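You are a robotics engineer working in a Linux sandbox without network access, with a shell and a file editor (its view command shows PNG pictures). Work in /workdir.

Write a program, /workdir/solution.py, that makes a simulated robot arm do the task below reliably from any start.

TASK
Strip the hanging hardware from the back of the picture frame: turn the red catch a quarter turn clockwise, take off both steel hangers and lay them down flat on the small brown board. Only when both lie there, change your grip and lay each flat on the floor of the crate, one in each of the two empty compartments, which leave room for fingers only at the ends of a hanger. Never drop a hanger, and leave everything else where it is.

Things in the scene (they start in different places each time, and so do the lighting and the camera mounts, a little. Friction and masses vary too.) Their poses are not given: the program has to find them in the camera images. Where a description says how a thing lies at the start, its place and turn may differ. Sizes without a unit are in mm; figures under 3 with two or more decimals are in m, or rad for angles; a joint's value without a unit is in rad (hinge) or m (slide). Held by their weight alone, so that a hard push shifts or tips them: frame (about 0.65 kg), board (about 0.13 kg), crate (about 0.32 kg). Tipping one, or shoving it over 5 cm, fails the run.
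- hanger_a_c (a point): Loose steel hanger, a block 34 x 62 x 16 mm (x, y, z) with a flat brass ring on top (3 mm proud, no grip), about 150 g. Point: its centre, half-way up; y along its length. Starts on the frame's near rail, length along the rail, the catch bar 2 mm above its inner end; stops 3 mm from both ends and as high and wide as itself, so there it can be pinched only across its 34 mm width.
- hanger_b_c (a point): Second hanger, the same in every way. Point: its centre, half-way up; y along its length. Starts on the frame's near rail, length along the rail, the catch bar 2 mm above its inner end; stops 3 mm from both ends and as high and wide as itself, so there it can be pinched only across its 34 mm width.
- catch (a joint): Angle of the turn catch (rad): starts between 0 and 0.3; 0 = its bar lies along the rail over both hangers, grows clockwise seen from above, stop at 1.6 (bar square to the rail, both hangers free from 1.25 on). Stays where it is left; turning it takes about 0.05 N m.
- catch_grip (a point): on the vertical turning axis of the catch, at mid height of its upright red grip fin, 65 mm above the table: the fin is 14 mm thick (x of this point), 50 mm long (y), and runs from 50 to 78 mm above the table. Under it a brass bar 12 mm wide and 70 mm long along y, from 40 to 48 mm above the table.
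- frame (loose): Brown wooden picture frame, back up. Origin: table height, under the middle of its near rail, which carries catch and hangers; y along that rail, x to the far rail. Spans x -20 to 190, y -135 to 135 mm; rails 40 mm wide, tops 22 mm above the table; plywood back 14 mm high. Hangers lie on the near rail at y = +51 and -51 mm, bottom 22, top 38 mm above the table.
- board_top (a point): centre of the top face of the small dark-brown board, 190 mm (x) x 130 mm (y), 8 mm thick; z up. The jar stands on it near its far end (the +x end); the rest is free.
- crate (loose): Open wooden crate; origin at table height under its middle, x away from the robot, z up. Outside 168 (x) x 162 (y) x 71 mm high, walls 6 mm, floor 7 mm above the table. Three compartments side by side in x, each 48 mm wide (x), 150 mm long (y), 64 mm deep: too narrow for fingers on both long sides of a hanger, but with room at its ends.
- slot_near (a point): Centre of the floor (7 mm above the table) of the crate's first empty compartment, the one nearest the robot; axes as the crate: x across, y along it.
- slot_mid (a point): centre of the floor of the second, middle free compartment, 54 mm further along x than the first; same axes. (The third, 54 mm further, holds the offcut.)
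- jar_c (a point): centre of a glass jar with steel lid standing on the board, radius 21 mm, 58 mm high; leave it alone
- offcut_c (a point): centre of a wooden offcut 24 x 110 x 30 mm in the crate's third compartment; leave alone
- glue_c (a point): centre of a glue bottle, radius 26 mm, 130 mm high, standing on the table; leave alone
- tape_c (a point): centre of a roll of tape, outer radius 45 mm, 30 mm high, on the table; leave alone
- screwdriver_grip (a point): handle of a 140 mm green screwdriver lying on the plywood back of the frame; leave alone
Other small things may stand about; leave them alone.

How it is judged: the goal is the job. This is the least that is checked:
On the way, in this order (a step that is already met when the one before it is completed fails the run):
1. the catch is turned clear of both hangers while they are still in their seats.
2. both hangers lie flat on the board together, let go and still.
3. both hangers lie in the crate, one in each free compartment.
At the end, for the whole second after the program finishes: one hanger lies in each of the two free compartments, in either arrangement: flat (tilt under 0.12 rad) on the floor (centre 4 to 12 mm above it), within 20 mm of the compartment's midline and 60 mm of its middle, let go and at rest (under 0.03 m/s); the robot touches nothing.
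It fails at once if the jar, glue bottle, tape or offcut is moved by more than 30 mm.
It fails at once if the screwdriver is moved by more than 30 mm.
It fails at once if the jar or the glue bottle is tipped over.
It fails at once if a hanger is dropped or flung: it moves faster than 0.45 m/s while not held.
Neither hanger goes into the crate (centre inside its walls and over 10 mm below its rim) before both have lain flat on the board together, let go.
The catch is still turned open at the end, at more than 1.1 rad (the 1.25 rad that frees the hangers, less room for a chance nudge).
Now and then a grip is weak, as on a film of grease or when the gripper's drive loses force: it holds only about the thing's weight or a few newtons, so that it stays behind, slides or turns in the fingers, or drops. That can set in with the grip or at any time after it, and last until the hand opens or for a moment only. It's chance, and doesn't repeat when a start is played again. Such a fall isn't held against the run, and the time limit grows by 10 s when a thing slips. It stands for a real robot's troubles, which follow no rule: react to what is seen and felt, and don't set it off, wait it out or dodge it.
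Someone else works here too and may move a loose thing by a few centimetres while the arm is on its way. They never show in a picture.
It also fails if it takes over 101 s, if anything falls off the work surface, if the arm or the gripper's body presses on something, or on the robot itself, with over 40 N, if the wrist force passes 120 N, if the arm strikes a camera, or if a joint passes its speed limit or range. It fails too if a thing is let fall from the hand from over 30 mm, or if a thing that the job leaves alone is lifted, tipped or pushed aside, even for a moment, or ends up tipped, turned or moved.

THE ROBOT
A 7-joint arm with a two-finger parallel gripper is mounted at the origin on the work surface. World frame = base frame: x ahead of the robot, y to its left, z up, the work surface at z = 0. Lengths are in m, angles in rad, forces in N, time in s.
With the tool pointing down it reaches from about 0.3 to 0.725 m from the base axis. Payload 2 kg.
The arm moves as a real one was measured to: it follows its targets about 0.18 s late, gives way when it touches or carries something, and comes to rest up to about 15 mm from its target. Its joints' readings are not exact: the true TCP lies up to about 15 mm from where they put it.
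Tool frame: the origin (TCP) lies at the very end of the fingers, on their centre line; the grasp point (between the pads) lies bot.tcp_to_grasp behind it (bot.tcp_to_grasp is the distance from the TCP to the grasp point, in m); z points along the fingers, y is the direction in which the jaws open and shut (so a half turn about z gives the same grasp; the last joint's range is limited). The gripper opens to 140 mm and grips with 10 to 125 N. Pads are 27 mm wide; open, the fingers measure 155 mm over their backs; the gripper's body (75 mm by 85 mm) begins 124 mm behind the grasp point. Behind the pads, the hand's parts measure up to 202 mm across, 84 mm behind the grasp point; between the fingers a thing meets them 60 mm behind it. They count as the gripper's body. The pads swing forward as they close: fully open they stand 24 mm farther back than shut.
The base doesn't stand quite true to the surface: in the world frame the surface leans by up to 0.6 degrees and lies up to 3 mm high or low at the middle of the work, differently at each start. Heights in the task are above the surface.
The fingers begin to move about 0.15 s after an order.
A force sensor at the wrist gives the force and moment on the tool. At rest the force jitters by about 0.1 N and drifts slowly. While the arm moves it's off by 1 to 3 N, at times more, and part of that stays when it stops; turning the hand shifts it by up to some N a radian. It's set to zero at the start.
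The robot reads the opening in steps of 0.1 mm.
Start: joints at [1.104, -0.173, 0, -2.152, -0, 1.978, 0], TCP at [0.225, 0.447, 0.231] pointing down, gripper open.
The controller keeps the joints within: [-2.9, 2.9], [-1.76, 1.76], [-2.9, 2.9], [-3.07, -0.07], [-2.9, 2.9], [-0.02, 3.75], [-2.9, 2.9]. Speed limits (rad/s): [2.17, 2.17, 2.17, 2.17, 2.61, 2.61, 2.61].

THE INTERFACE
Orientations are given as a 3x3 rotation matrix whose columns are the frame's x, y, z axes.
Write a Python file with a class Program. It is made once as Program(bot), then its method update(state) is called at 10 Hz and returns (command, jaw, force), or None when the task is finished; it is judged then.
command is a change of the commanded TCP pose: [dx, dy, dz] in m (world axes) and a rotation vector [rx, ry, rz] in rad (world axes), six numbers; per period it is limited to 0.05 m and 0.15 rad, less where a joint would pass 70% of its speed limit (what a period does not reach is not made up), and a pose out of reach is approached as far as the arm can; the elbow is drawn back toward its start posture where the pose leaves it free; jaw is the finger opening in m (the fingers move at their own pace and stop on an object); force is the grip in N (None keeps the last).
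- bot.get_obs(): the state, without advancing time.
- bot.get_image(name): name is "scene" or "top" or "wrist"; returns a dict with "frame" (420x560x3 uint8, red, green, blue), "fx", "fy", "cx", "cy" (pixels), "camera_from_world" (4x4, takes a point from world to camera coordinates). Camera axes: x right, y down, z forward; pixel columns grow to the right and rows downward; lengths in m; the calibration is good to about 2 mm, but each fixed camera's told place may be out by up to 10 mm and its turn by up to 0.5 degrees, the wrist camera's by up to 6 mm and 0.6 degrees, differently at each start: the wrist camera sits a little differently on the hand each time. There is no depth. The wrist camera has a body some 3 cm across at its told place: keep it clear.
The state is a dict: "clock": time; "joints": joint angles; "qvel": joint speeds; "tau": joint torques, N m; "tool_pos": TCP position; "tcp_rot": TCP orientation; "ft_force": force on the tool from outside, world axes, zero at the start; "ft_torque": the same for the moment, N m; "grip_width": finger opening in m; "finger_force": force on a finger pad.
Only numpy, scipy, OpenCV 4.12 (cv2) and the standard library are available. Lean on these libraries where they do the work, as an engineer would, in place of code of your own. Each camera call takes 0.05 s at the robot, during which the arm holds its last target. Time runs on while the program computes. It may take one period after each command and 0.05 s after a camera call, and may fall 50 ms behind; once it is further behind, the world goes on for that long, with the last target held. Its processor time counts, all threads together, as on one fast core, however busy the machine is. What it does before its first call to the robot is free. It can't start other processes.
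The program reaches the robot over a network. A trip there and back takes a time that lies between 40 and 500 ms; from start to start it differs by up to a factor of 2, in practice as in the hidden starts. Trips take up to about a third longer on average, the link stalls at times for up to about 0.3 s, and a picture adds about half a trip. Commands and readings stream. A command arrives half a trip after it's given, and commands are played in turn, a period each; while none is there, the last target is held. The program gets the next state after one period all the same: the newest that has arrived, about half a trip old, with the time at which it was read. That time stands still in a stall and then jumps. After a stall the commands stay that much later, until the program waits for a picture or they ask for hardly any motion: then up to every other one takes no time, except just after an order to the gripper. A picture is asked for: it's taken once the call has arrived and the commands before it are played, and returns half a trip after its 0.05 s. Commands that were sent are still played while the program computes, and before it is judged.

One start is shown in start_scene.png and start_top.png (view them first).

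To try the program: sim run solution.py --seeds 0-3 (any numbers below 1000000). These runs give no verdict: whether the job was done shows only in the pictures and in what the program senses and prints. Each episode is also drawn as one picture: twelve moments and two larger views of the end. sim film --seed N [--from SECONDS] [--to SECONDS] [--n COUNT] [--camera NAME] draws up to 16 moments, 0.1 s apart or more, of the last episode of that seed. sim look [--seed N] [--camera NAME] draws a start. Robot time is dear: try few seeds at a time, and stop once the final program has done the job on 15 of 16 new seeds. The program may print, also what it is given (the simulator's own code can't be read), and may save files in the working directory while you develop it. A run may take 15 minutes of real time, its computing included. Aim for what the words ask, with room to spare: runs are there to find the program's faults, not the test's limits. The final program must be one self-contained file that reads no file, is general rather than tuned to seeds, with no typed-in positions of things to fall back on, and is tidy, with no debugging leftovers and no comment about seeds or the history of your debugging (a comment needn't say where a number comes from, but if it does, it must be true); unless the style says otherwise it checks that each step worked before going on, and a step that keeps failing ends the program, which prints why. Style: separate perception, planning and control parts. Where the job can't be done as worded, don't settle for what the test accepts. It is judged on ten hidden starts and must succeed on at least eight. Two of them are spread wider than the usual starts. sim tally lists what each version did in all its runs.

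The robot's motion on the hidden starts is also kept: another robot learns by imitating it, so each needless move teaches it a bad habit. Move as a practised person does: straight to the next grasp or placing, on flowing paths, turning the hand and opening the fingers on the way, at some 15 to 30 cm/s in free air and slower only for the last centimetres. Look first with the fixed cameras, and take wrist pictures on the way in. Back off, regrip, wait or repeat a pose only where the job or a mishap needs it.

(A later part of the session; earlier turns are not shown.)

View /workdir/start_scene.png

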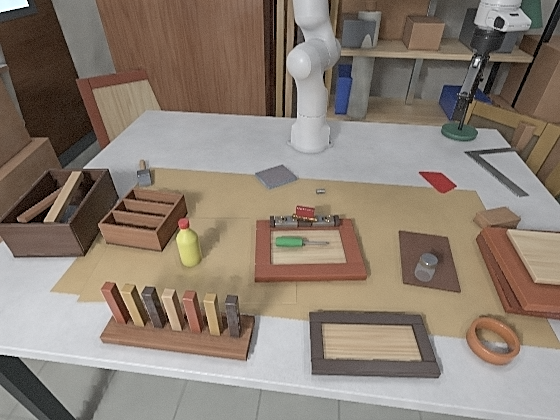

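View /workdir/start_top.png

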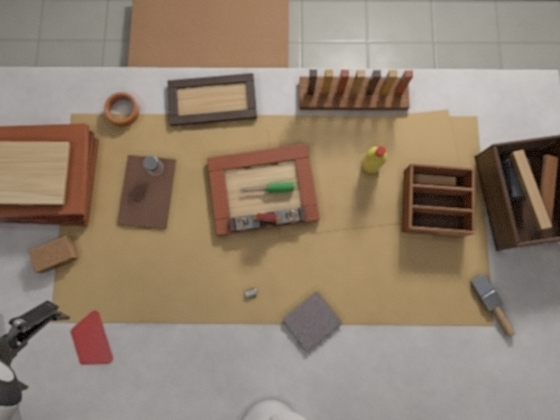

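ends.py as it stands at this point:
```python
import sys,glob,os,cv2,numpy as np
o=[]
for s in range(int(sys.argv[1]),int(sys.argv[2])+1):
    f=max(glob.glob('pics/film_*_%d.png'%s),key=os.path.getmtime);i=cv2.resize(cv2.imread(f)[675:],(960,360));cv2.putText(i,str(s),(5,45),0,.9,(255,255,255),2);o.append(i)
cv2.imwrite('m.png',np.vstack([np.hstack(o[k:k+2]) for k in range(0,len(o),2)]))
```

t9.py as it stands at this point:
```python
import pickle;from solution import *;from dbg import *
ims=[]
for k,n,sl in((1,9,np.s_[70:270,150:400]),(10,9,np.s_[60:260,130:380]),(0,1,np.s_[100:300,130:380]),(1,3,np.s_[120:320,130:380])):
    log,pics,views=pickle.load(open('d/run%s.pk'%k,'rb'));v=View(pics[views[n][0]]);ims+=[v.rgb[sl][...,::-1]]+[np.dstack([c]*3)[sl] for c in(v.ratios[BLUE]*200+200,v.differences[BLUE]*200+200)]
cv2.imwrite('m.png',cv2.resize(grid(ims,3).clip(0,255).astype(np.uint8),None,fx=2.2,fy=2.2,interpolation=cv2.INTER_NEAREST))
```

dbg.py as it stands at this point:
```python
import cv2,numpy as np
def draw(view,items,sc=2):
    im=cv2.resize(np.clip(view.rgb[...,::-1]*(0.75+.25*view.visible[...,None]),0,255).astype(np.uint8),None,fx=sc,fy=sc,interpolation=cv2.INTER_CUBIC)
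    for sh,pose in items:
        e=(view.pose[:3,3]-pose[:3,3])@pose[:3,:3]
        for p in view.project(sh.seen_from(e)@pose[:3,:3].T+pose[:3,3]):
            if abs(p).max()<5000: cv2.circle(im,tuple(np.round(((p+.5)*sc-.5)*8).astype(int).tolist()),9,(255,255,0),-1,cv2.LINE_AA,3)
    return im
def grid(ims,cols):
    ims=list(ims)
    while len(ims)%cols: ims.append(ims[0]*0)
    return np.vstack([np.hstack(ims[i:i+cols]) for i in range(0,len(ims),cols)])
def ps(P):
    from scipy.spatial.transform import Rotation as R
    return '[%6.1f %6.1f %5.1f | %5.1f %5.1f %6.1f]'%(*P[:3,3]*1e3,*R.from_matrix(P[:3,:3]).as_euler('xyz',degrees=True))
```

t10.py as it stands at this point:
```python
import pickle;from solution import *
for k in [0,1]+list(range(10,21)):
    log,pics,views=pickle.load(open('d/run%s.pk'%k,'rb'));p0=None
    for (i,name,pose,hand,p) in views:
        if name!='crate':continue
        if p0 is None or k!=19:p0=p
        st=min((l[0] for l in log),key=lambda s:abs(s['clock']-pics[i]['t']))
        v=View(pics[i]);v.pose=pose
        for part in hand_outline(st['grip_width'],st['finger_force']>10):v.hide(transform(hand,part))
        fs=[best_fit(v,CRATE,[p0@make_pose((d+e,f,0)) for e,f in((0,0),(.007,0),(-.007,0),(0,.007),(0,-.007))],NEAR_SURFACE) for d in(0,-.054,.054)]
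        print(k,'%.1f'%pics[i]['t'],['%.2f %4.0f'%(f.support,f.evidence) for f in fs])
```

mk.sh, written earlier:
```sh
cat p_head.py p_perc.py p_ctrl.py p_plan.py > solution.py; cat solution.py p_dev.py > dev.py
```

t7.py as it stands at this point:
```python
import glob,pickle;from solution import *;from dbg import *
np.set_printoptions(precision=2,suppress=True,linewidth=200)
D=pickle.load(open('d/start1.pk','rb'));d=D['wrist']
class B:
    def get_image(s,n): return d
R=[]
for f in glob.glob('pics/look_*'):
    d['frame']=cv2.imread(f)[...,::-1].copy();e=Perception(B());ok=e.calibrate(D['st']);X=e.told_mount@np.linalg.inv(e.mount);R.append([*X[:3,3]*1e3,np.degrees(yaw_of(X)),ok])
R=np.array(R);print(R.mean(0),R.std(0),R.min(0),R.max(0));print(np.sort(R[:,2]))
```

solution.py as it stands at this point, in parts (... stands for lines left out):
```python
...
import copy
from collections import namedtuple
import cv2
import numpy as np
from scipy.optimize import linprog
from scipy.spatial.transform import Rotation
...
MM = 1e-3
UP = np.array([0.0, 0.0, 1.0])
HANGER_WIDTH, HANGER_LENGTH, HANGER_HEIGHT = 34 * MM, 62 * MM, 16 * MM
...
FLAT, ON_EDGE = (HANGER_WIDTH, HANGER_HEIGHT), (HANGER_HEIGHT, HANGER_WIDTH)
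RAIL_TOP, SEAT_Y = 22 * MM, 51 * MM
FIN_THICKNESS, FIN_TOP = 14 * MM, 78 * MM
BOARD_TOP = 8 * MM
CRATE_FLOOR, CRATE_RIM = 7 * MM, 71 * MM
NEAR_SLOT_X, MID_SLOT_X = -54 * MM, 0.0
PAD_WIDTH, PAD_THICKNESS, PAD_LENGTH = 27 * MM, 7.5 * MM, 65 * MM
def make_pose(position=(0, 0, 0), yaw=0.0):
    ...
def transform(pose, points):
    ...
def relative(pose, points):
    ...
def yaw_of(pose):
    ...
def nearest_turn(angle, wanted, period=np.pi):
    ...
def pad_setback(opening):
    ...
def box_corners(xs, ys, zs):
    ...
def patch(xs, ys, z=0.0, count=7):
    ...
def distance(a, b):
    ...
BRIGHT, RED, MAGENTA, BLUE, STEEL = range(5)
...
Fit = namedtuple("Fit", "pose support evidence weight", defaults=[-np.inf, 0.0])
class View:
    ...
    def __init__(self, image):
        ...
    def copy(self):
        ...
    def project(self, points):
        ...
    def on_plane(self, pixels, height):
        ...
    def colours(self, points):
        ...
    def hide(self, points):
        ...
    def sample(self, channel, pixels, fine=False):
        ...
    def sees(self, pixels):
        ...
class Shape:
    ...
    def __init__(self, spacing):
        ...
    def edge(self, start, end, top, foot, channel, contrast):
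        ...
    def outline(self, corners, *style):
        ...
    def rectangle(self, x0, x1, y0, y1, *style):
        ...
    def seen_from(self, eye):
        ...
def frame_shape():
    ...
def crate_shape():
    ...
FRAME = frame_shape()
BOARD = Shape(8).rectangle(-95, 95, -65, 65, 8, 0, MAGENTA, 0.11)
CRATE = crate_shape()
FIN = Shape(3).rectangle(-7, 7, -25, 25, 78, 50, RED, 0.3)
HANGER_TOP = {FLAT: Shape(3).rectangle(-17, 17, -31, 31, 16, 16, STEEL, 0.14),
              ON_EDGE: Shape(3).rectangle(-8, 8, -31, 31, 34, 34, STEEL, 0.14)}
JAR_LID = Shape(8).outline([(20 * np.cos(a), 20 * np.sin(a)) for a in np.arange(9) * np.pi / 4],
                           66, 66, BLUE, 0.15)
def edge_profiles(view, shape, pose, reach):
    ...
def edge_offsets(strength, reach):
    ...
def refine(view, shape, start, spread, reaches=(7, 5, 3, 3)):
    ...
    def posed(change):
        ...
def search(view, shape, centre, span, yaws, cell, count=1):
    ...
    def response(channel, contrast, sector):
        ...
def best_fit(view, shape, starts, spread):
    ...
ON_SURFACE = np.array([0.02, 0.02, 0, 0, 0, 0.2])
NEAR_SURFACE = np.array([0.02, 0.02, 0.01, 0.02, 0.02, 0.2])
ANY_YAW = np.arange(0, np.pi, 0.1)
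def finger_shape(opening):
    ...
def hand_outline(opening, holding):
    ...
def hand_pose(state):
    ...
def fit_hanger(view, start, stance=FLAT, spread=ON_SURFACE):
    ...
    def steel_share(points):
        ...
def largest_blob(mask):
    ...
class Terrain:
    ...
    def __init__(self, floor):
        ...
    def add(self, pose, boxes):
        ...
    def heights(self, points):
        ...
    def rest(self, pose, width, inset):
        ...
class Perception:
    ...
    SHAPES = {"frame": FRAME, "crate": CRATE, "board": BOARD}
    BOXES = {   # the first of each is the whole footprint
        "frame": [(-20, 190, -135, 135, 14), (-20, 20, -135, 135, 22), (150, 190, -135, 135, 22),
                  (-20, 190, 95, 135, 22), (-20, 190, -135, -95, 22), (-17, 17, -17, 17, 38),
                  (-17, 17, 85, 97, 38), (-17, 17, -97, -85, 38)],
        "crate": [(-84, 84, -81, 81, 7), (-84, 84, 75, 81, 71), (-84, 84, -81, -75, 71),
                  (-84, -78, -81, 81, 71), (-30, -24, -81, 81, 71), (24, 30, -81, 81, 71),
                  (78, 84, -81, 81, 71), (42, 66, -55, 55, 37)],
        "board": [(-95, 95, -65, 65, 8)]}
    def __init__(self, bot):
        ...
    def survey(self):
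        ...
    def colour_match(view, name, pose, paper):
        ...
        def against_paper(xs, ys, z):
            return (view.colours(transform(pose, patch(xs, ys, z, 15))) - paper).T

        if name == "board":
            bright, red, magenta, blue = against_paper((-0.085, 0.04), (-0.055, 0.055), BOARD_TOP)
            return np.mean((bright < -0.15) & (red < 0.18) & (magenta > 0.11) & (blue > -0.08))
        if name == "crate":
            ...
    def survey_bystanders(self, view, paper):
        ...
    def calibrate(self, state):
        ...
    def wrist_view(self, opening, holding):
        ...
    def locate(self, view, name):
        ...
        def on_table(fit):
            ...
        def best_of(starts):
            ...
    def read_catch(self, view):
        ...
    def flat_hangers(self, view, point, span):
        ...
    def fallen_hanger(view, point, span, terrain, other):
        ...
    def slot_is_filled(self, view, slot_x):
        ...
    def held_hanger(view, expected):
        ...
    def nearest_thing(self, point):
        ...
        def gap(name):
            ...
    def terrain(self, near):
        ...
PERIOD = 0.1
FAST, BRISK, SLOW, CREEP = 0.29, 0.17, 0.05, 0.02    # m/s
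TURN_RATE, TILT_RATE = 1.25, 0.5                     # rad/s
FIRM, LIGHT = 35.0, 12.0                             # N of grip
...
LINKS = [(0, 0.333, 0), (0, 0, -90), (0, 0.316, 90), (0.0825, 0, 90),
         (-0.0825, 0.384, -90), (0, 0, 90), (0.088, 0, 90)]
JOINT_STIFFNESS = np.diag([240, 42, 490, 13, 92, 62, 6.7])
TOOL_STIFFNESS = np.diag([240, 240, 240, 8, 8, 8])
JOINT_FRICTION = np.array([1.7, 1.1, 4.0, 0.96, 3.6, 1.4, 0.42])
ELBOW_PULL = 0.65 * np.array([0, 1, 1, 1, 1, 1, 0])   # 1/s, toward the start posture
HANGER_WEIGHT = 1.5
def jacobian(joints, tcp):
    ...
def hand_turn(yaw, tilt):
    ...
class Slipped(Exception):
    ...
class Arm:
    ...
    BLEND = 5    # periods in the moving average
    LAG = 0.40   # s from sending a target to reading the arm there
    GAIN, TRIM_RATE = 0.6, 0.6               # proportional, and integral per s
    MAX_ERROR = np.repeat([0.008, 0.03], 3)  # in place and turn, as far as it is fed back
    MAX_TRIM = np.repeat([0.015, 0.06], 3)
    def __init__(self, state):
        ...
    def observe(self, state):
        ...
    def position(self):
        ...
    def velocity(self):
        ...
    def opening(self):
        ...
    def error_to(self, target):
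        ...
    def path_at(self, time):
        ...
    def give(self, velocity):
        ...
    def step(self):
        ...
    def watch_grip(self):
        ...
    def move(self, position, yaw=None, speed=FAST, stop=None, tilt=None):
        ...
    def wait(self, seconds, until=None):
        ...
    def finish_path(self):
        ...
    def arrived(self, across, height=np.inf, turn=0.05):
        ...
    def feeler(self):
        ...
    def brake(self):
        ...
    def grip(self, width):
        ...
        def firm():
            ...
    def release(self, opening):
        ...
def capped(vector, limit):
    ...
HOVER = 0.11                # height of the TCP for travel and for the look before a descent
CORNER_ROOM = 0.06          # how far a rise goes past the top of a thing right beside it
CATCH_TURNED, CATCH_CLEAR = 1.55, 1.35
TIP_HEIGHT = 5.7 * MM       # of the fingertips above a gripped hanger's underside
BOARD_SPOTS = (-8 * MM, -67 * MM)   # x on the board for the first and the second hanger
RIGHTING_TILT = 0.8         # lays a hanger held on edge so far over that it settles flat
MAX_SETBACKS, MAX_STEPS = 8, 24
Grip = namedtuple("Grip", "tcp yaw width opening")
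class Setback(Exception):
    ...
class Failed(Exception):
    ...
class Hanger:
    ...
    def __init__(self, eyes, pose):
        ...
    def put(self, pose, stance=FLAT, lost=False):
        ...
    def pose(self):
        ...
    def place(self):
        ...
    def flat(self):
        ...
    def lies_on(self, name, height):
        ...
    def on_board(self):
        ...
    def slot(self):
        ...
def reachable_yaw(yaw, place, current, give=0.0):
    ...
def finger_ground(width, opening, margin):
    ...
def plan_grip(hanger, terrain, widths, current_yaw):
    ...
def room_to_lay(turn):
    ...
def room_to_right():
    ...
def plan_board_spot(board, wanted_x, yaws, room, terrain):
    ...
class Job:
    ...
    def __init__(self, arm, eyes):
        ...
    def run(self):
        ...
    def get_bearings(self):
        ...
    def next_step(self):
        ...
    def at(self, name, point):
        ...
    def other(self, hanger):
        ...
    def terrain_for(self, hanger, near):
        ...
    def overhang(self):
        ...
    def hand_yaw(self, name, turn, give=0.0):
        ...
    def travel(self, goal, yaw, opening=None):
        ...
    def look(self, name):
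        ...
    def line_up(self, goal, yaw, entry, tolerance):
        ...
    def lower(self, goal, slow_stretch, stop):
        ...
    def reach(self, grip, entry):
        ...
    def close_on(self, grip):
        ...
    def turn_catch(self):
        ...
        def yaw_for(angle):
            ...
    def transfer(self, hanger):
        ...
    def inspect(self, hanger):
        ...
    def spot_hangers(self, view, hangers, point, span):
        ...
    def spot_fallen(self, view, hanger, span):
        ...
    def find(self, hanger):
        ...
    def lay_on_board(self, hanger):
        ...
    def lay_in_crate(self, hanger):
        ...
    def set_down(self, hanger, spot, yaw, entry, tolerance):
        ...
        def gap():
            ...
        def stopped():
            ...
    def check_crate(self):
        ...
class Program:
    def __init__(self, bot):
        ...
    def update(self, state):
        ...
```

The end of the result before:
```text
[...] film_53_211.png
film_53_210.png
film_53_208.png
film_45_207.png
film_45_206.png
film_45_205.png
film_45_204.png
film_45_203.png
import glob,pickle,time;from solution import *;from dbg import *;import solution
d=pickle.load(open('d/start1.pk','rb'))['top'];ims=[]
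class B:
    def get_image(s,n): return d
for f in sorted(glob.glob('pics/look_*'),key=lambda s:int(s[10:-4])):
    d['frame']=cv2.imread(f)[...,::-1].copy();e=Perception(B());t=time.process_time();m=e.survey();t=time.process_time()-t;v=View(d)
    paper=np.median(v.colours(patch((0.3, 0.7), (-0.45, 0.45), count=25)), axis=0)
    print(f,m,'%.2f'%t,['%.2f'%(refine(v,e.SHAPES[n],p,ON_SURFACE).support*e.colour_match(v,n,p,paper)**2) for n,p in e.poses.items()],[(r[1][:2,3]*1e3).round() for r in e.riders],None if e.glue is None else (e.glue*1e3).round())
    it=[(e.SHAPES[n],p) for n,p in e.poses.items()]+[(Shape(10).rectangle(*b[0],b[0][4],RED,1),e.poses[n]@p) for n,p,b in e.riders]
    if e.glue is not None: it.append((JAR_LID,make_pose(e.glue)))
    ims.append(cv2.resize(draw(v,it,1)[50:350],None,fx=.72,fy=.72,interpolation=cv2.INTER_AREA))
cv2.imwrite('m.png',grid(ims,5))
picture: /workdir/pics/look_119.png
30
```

```bash
cd /workdir && sed -i "s/^    f=max/    if s==209: o.append(o[0]*0);continue\n    f=max/" ends.py && python3 ends.py 208 215; ls pics | grep look_ | tr '\n' ' '; ls lk | tr '\n' ' '
```

View /workdir/m.png

View /workdir/pics/look_119.png

```text
look_100.png look_101.png look_102.png look_103.png look_104.png look_105.png look_106.png look_107.png look_108.png look_109.png look_110.png look_111.png look_112.png look_113.png look_114.png look_115.png look_116.png look_117.png look_118.png look_119.png look_39.png look_40.png look_41.png look_42.png look_43.png look_44.png look_45.png look_46.png look_47.png look_48.png look_49.png look_50.png look_51.png look_52.png look_53.png look_54.png look_55.png look_56.png look_57.png look_58.png look_59.png look_60.png look_61.png look_62.png look_63.png look_64.png look_65.png look_66.png look_67.png look_68.png look_69.png look_70.png look_71.png look_72.png look_73.png look_74.png look_75.png look_76.png look_77.png look_78.png look_79.png look_80.png look_81.png look_82.png look_83.png look_84.png look_85.png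 look_86.png look_87.png look_88.png look_89.png look_90.png look_91.png look_92.png look_93.png look_94.png look_95.png look_96.png look_97.png look_98.png look_99.png look_10.png look_11.png look_12.png look_13.png look_14.png look_15.png look_16.png look_17.png look_18.png look_19.png look_20.png look_21.png look_22.png look_23.png look_24.png look_25.png look_26.png look_27.png look_28.png look_29.png look_30.png look_31.png look_32.png look_33.png look_34.png look_35.png look_36.png look_37.png look_38.png look_9.png
```

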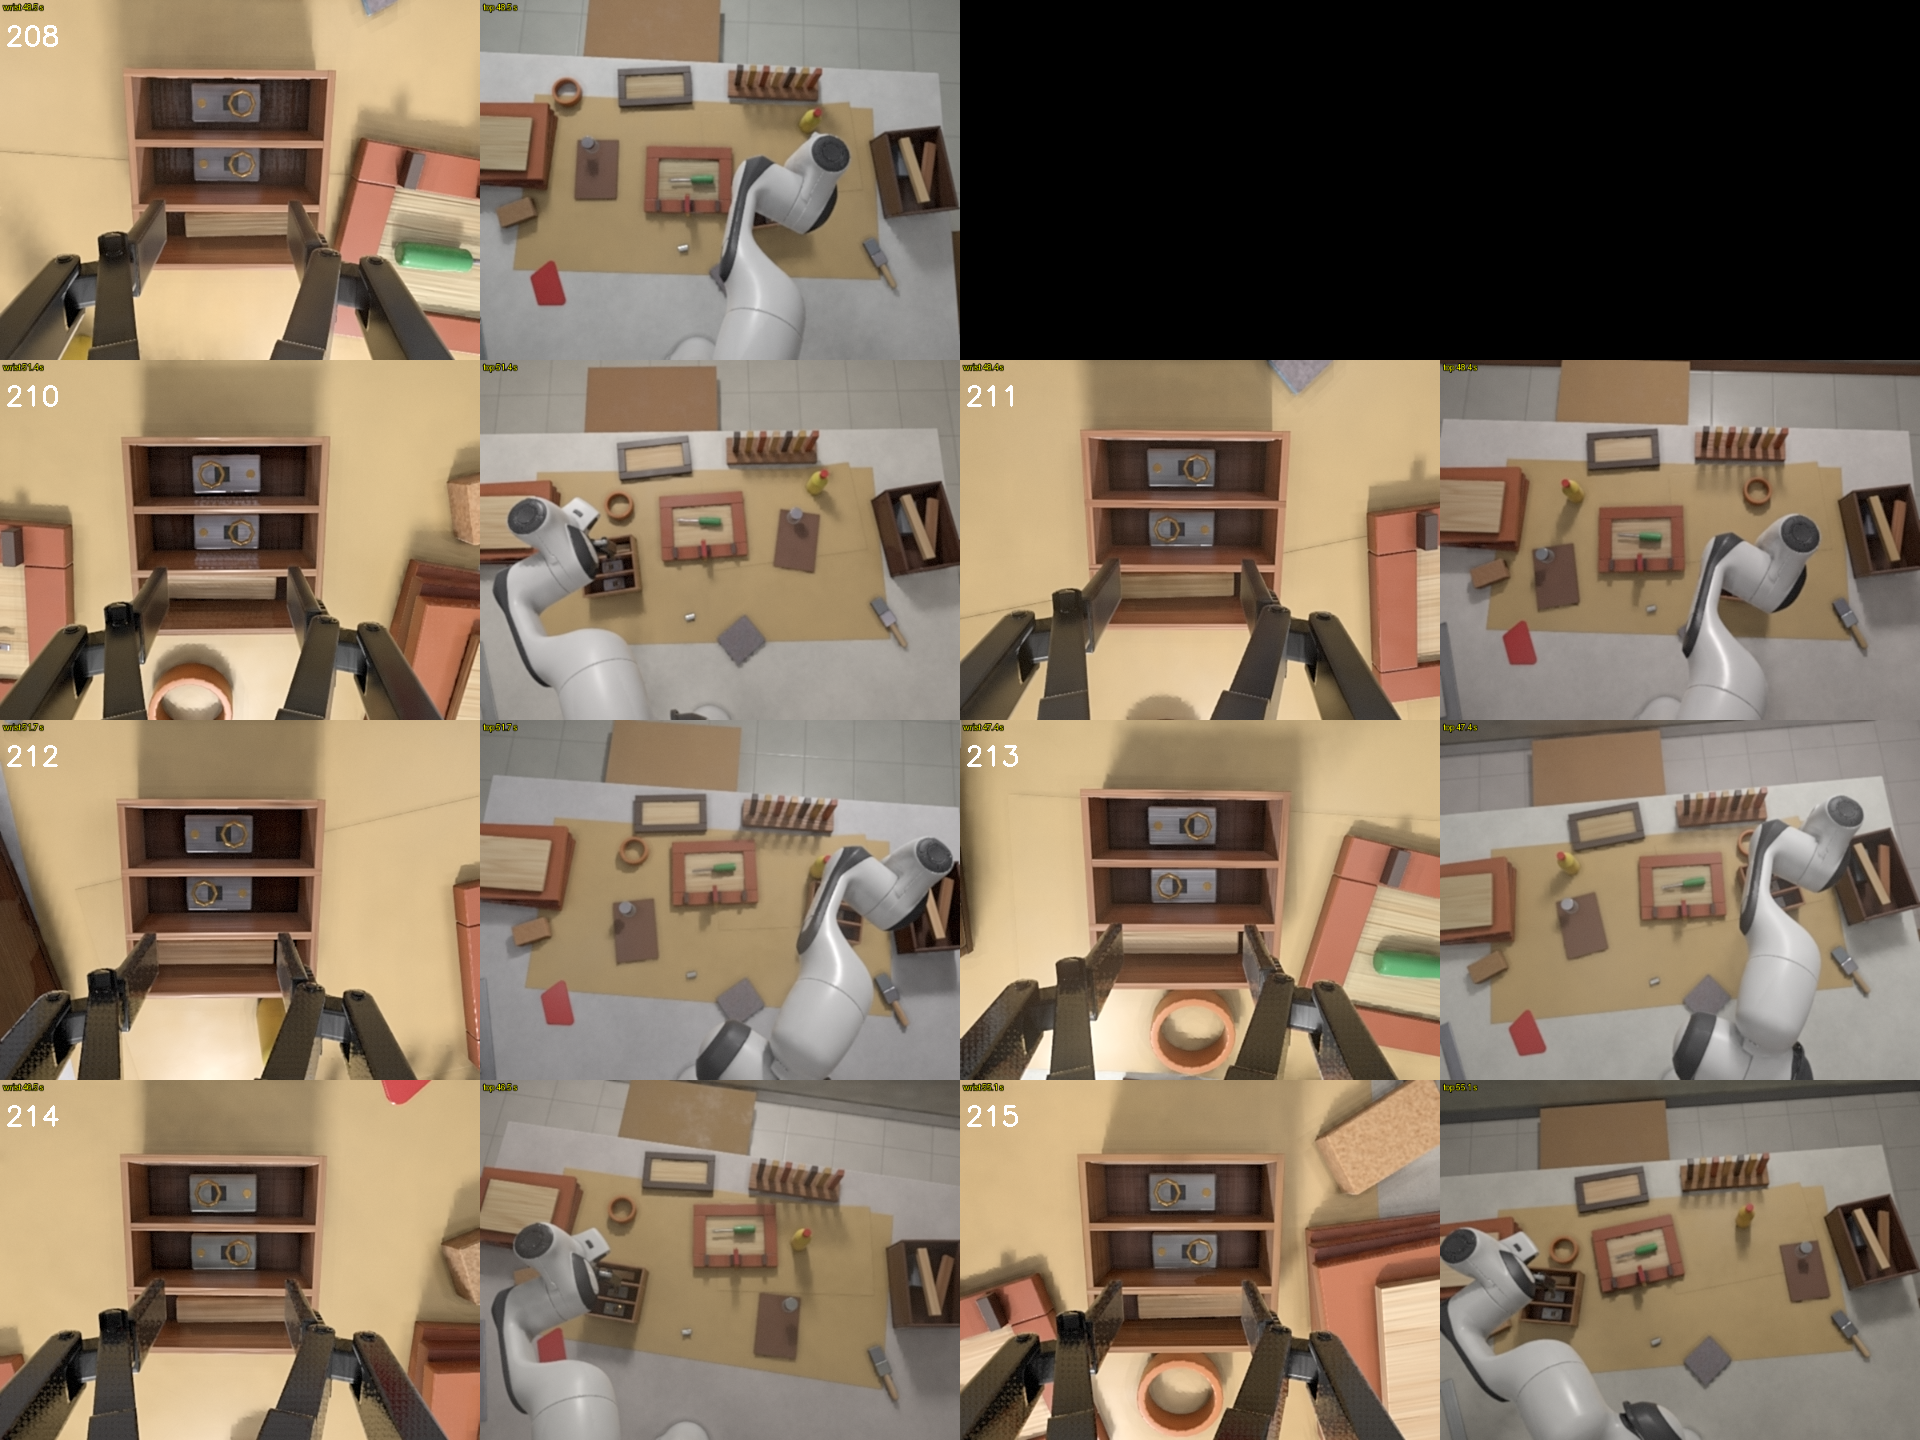

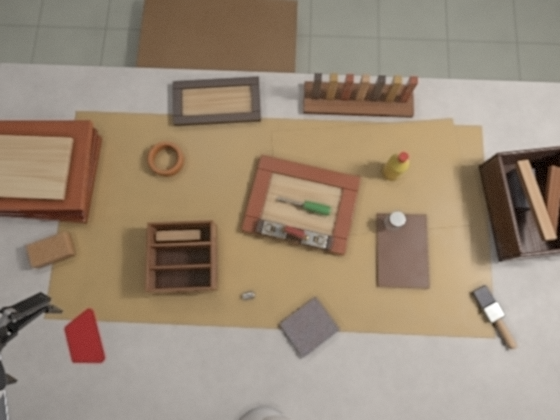

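```bash
cd /workdir && cp solution.py v14.py && cat > t9.py <<'E'
import glob,pickle,sys;from solution import *
np.set_printoptions(precision=2,suppress=True,linewidth=200)
d=dict(pickle.load(open('d/start1.pk','rb'))['top'])
for f in ['pics/look_119.png']+sorted(glob.glob('lk/*'))+sys.argv[1:]:
    d['frame']=cv2.imread(f)[...,::-1].copy();v=View(d)
    paper=np.median(v.colours(patch((0.3, 0.7), (-0.45, 0.45), count=25)), axis=0)
    fits=[refine(v,BOARD,s,ON_SURFACE) for s in search(v,BOARD,np.array([.52,0,0]),(.26,.58),np.arange(-.7,.71,.07),.004,count=10)]
    fits.sort(key=lambda f:-f.support);o=[]
    for t in fits[:2]:
        c=v.colours(transform(t.pose,patch((-.085,.04),(-.055,.055),.008,15)))-paper
        o.append('%s s%.2f c%.2f %s'%(t.pose[:2,3],t.support,Perception.colour_match(v,'board',t.pose,paper),np.median(c,0)))
    print(f[-7:],*o)
E
python3 t9.py
```

```text
119.png [ 0.44 -0.36] s0.69 c0.52 [-0.16  0.02  0.2   0.17] [ 0.44 -0.36] s0.69 c0.53 [-0.16  0.02  0.2   0.17]
_10.png [0.48 0.27] s0.59 c1.00 [-0.48  0.1   0.25  0.05] [0.57 0.07] s0.55 c0.04 [ 0.01 -0.03  0.08  0.11]
_11.png [0.58 0.3 ] s0.88 c1.00 [-0.47  0.09  0.24  0.06] [0.58 0.3 ] s0.88 c1.00 [-0.47  0.09  0.24  0.06]
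_12.png [ 0.41 -0.32] s0.57 c1.00 [-0.41  0.08  0.21  0.05] [0.57 0.08] s0.55 c0.09 [-0.05  0.01  0.1   0.08]
_13.png [ 0.57 -0.39] s0.64 c1.00 [-0.41  0.08  0.24  0.08] [0.67 0.12] s0.60 c0.09 [-0.07 -0.02  0.09  0.12]
_14.png [0.52 0.33] s0.71 c1.00 [-0.42  0.07  0.2   0.06] [0.52 0.33] s0.69 c1.00 [-0.42  0.07  0.2   0.06]
_15.png [0.6 0.1] s0.58 c0.08 [-0.03 -0.04  0.04  0.11] [0.48 0.34] s0.53 c0.09 [-1.23  0.24  0.22 -0.22]
_16.png [0.49 0.33] s0.85 c1.00 [-0.41  0.08  0.21  0.06] [0.58 0.05] s0.55 c0.06 [-0.   -0.03  0.07  0.12]
_17.png [0.51 0.26] s0.78 c1.00 [-0.45  0.08  0.24  0.08] [0.51 0.26] s0.75 c1.00 [-0.45  0.08  0.24  0.08]
_18.png [0.59 0.34] s0.69 c1.00 [-0.43  0.09  0.21  0.04] [0.58 0.08] s0.59 c0.04 [ 0.08 -0.04  0.04  0.1 ]
_19.png [ 0.53 -0.17] s0.56 c0.04 [-0.09 -0.03  0.04  0.1 ] [ 0.54 -0.04] s0.53 c0.05 [ 0.04 -0.02  0.06  0.09]
_20.png [ 0.58 -0.43] s0.88 c1.00 [-0.54  0.11  0.24  0.03] [ 0.63 -0.18] s0.54 c0.04 [-0.11 -0.05  0.02  0.11]
_21.png [ 0.46 -0.37] s0.95 c1.00 [-0.5   0.1   0.24  0.05] [ 0.48 -0.37] s0.57 c1.00 [-0.5   0.1   0.24  0.05]
_22.png [0.56 0.29] s0.76 c1.00 [-0.45  0.09  0.24  0.06] [ 0.6  -0.04] s0.53 c0.04 [ 0.05 -0.03  0.06  0.1 ]
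_23.png [ 0.53 -0.42] s0.57 c1.00 [-0.52  0.1   0.24  0.03] [ 0.52 -0.14] s0.54 c0.05 [-0.15 -0.01  0.04  0.07]
_24.png [ 0.68 -0.05] s0.57 c0.06 [-0.06 -0.02  0.09  0.11] [ 0.69 -0.05] s0.56 c0.06 [-0.07 -0.02  0.09  0.11]
_25.png [0.57 0.26] s0.81 c1.00 [-0.4   0.08  0.23  0.08] [ 0.64 -0.16] s0.54 c0.06 [-0.07  0.01  0.11  0.1 ]
_26.png [0.44 0.34] s0.85 c1.00 [-0.5   0.09  0.25  0.07] [ 0.64 -0.19] s0.55 c0.08 [-0.16 -0.02  0.07  0.11]
_27.png [ 0.46 -0.23] s0.53 c1.00 [-0.47  0.1   0.25  0.05] [0.64 0.05] s0.53 c0.04 [ 0.1  -0.02  0.08  0.09]
_28.png [ 0.56 -0.38] s0.89 c1.00 [-0.43  0.1   0.25  0.05] [ 0.56 -0.38] s0.84 c1.00 [-0.43  0.1   0.25  0.05]
_29.png [ 0.37 -0.3 ] s0.95 c1.00 [-0.45  0.1   0.24  0.06] [ 0.66 -0.1 ] s0.55 c0.07 [-0.11 -0.03  0.04  0.09]
_30.png [0.43 0.35] s0.75 c1.00 [-0.55  0.11  0.25  0.04] [ 0.53 -0.12] s0.55 c0.06 [-0.14 -0.    0.1   0.11]
_31.png [0.46 0.39] s0.91 c1.00 [-0.47  0.09  0.24  0.08] [0.6  0.17] s0.57 c0.08 [-0.05 -0.02  0.08  0.12]
_32.png [ 0.62 -0.33] s0.92 c1.00 [-0.45  0.1   0.25  0.05] [ 0.63 -0.33] s0.61 c1.00 [-0.45  0.1   0.25  0.05]
_33.png [0.57 0.05] s0.53 c0.05 [-0.13 -0.    0.09  0.08] [0.56 0.18] s0.52 c0.05 [0.01 0.01 0.11 0.08]
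_34.png [0.56 0.3 ] s0.78 c1.00 [-0.42  0.08  0.2   0.04] [ 0.66 -0.15] s0.56 c0.07 [-0.11 -0.02  0.08  0.12]
_35.png [ 0.53 -0.33] s0.80 c1.00 [-0.44  0.09  0.21  0.04] [0.54 0.12] s0.55 c0.09 [-0.11 -0.    0.08  0.07]
_36.png [ 0.59 -0.26] s0.96 c1.00 [-0.47  0.1   0.25  0.05] [0.59 0.13] s0.53 c0.09 [0.01 0.01 0.1  0.07]
_37.png [0.52 0.2 ] s0.85 c1.00 [-0.4   0.08  0.22  0.07] [ 0.63 -0.02] s0.57 c0.03 [ 0.   -0.03  0.04  0.09]
_38.png [0.54 0.11] s0.55 c0.08 [ 0.   -0.02  0.09  0.11] [0.54 0.11] s0.55 c0.08 [ 0.   -0.02  0.09  0.11]
k_9.png [0.51 0.29] s0.75 c1.00 [-0.44  0.08  0.21  0.06] [0.51 0.29] s0.72 c1.00 [-0.44  0.08  0.21  0.06]
```

```bash
cd /workdir && python3 - <<'E'
s=open('p_perc.py').read()
a='''            return np.mean((bright < -0.15) & (red < 0.18) & (magenta > 0.11) & (blue > -0.08))
'''
b='''            dark = bright < np.maximum(-0.15, 2.5 * blue - 0.4)   # a sheen is brighter and bluer
            return np.mean(dark & (red < 0.18) & (magenta > 0.11) & (blue > -0.08) & (blue < 0.35))
'''
assert s.count(a)==1;open('p_perc.py','w').write(s.replace(a,b))
E
sh mk.sh; diff v14.py solution.py; mkdir -p lk2; for s in $(seq 200 215) $(seq 300 383); do f=$(sim look --seed $s --camera top | awk '{print $NF}'); mv $f lk2/$s.png; done
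cat > t10.py <<'E'
import glob,pickle,numpy as np,cv2,v14,solution as S
from dbg import *
d=dict(pickle.load(open('d/start1.pk','rb'))['top']);ims=[];low=[]
class B:
    def get_image(s,n): return d
for f in sorted(glob.glob('lk2/*')):
    d['frame']=cv2.imread(f)[...,::-1].copy();a=v14.Perception(B());ma=a.survey();e=S.Perception(B());m=e.survey();v=S.View(d)
    paper=np.median(v.colours(S.patch((0.3, 0.7), (-0.45, 0.45), count=25)), axis=0)
    sc=[S.refine(v,e.SHAPES[n],p,S.ON_SURFACE).support*e.colour_match(v,n,p,paper)**2 for n,p in e.poses.items()]
    same=ma==m and all(np.allclose(a.poses[n],e.poses[n]) for n in e.poses)
    if not same or m or min(sc)<.45: print(f,'old',ma,'new',m,'same',same,np.round(sc,2))
    im=cv2.resize(draw(v,[(e.SHAPES[n],p) for n,p in e.poses.items()],1)[110:340,70:510],None,fx=.5,fy=.5,interpolation=cv2.INTER_AREA);cv2.putText(im,f[4:7],(2,14),0,.5,(255,255,255),1);ims.append(im)
cv2.imwrite('m.png',grid(ims,9))
E
python3 t10.py
```

View /workdir/m.png

```text
489c489,490
<             return np.mean((bright < -0.15) & (red < 0.18) & (magenta > 0.11) & (blue > -0.08))
---
>             dark = bright < np.maximum(-0.15, 2.5 * blue - 0.4)   # a sheen is brighter and bluer
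>             return np.mean(dark & (red < 0.18) & (magenta > 0.11) & (blue > -0.08) & (blue < 0.35))
lk2/209.png old ['board'] new [] same False [0.86 0.7  0.69]
lk2/329.png old [] new [] same True [0.68 0.71 0.41]
```

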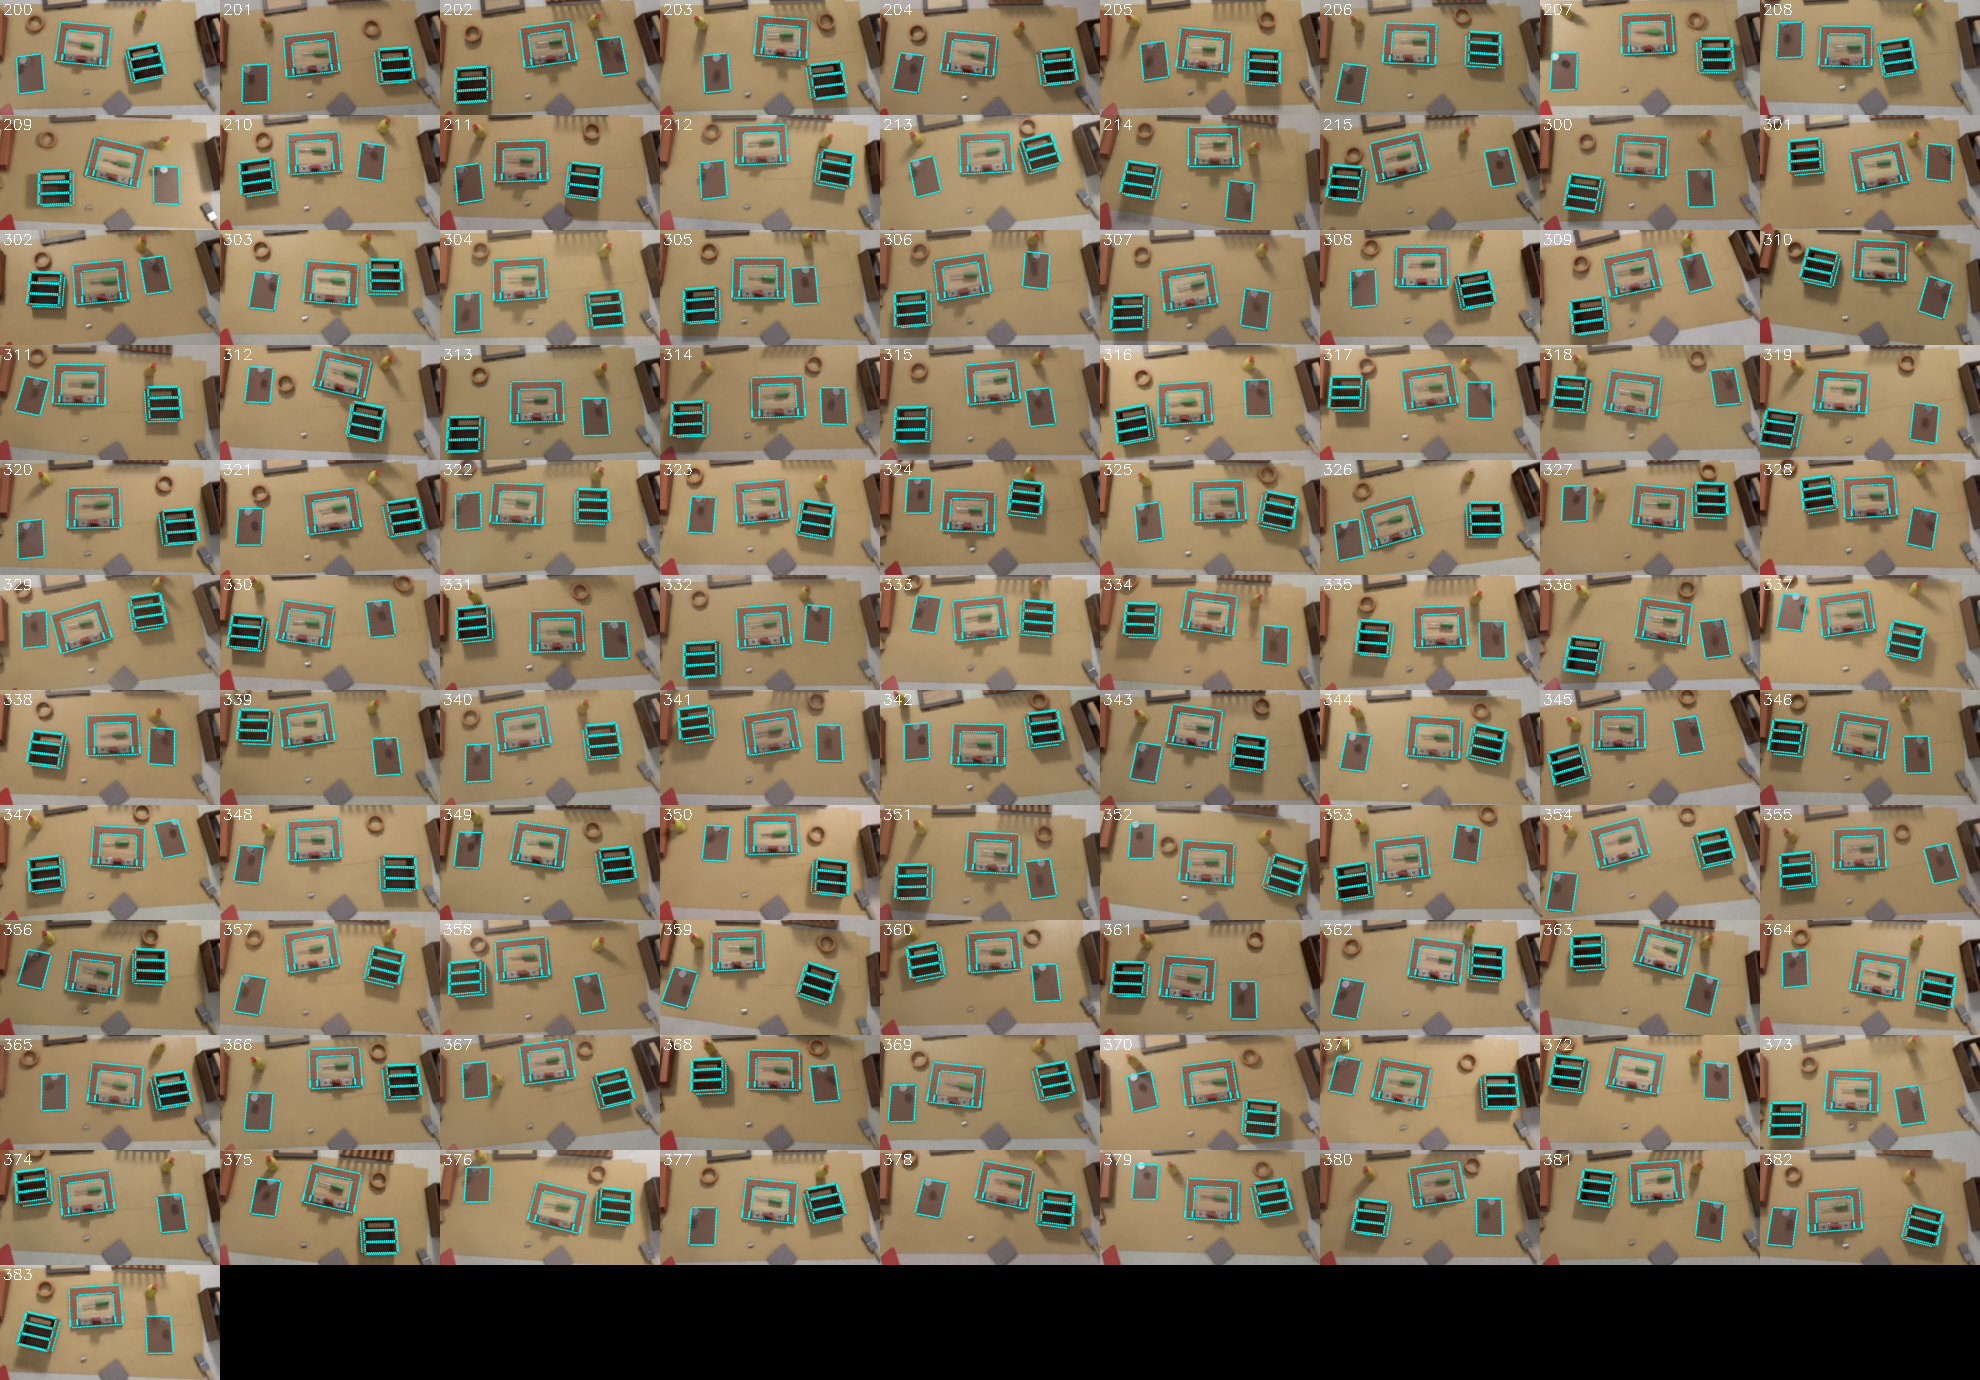

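```bash
cd /workdir && sim run solution.py --seeds 209; sim tally | tail -2; python3 -c "
import cv2,glob,numpy as np
a=[cv2.imread(glob.glob('pics/film_*_%d.png'%s)[-1]) for s in (209,212,215)]
cv2.imwrite('m.png',np.hstack([cv2.resize(a[0],(1440,1350),interpolation=cv2.INTER_AREA)[:, :][::1,::1][:1350,:1440][0:1350,0:1440][:, :] [::1][:, :][:, :]][0:1]) if 0 else np.vstack([np.hstack([a[1][:675],a[2][:675]]),np.hstack([a[0][:675],np.vstack([a[0][675:],a[0][:225]*0])])]))"; grep -n -i "seed\|debug\|open(" solution.py; awk 'length>100' solution.py
```

View /workdir/m.png

```text
seed 209: ran (47.5 s, 0.13 s of it while the program computed)
  peaks (forces smoothed over 0.04 s; joint_speed as a share of its limit): {'wrist_N': 7.72, 'joint_speed': 0.51}
  printed:
    Done: both hangers lie flat in the crate.
seed 209 drawn, picture: /workdir/pics/film_54_209.png
1 run
version 14, solution.py: 16 runs, on seeds 200-215; peak wrist force 12 N, highest fall 0 mm, largest shift of a thing to be left alone 3 mm
version 15, solution.py as it stands: 1 runs, on seeds 209; peak wrist force 8 N, highest fall 0 mm, largest shift of a thing to be left alone 1 mm
```

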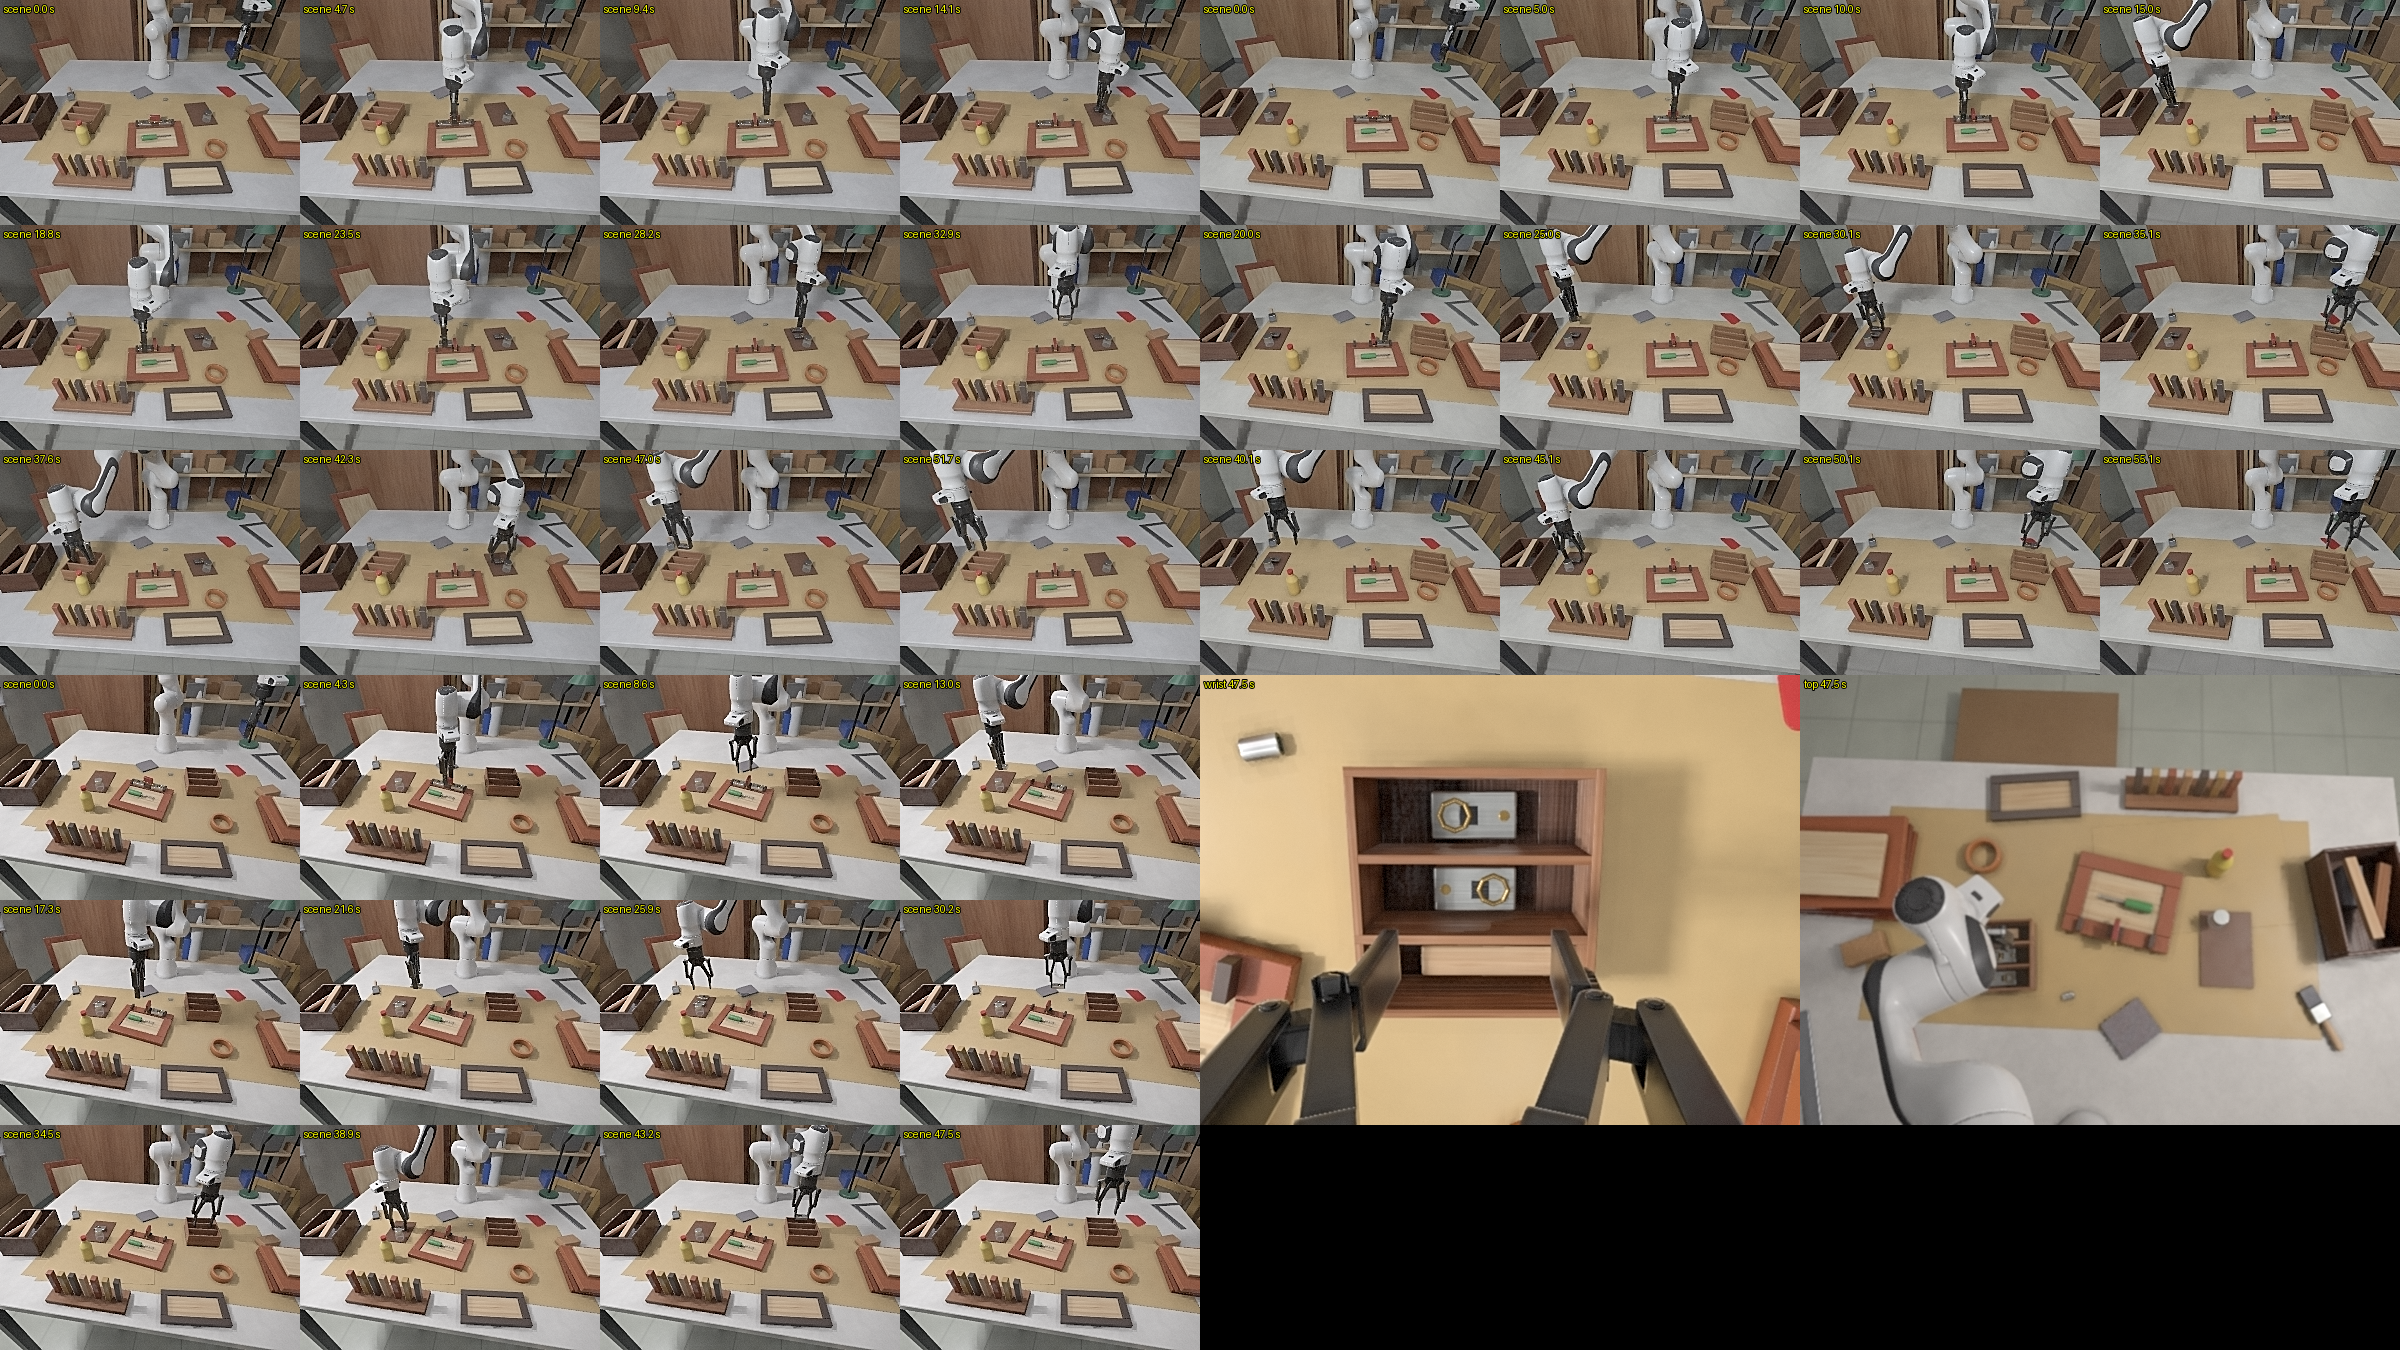

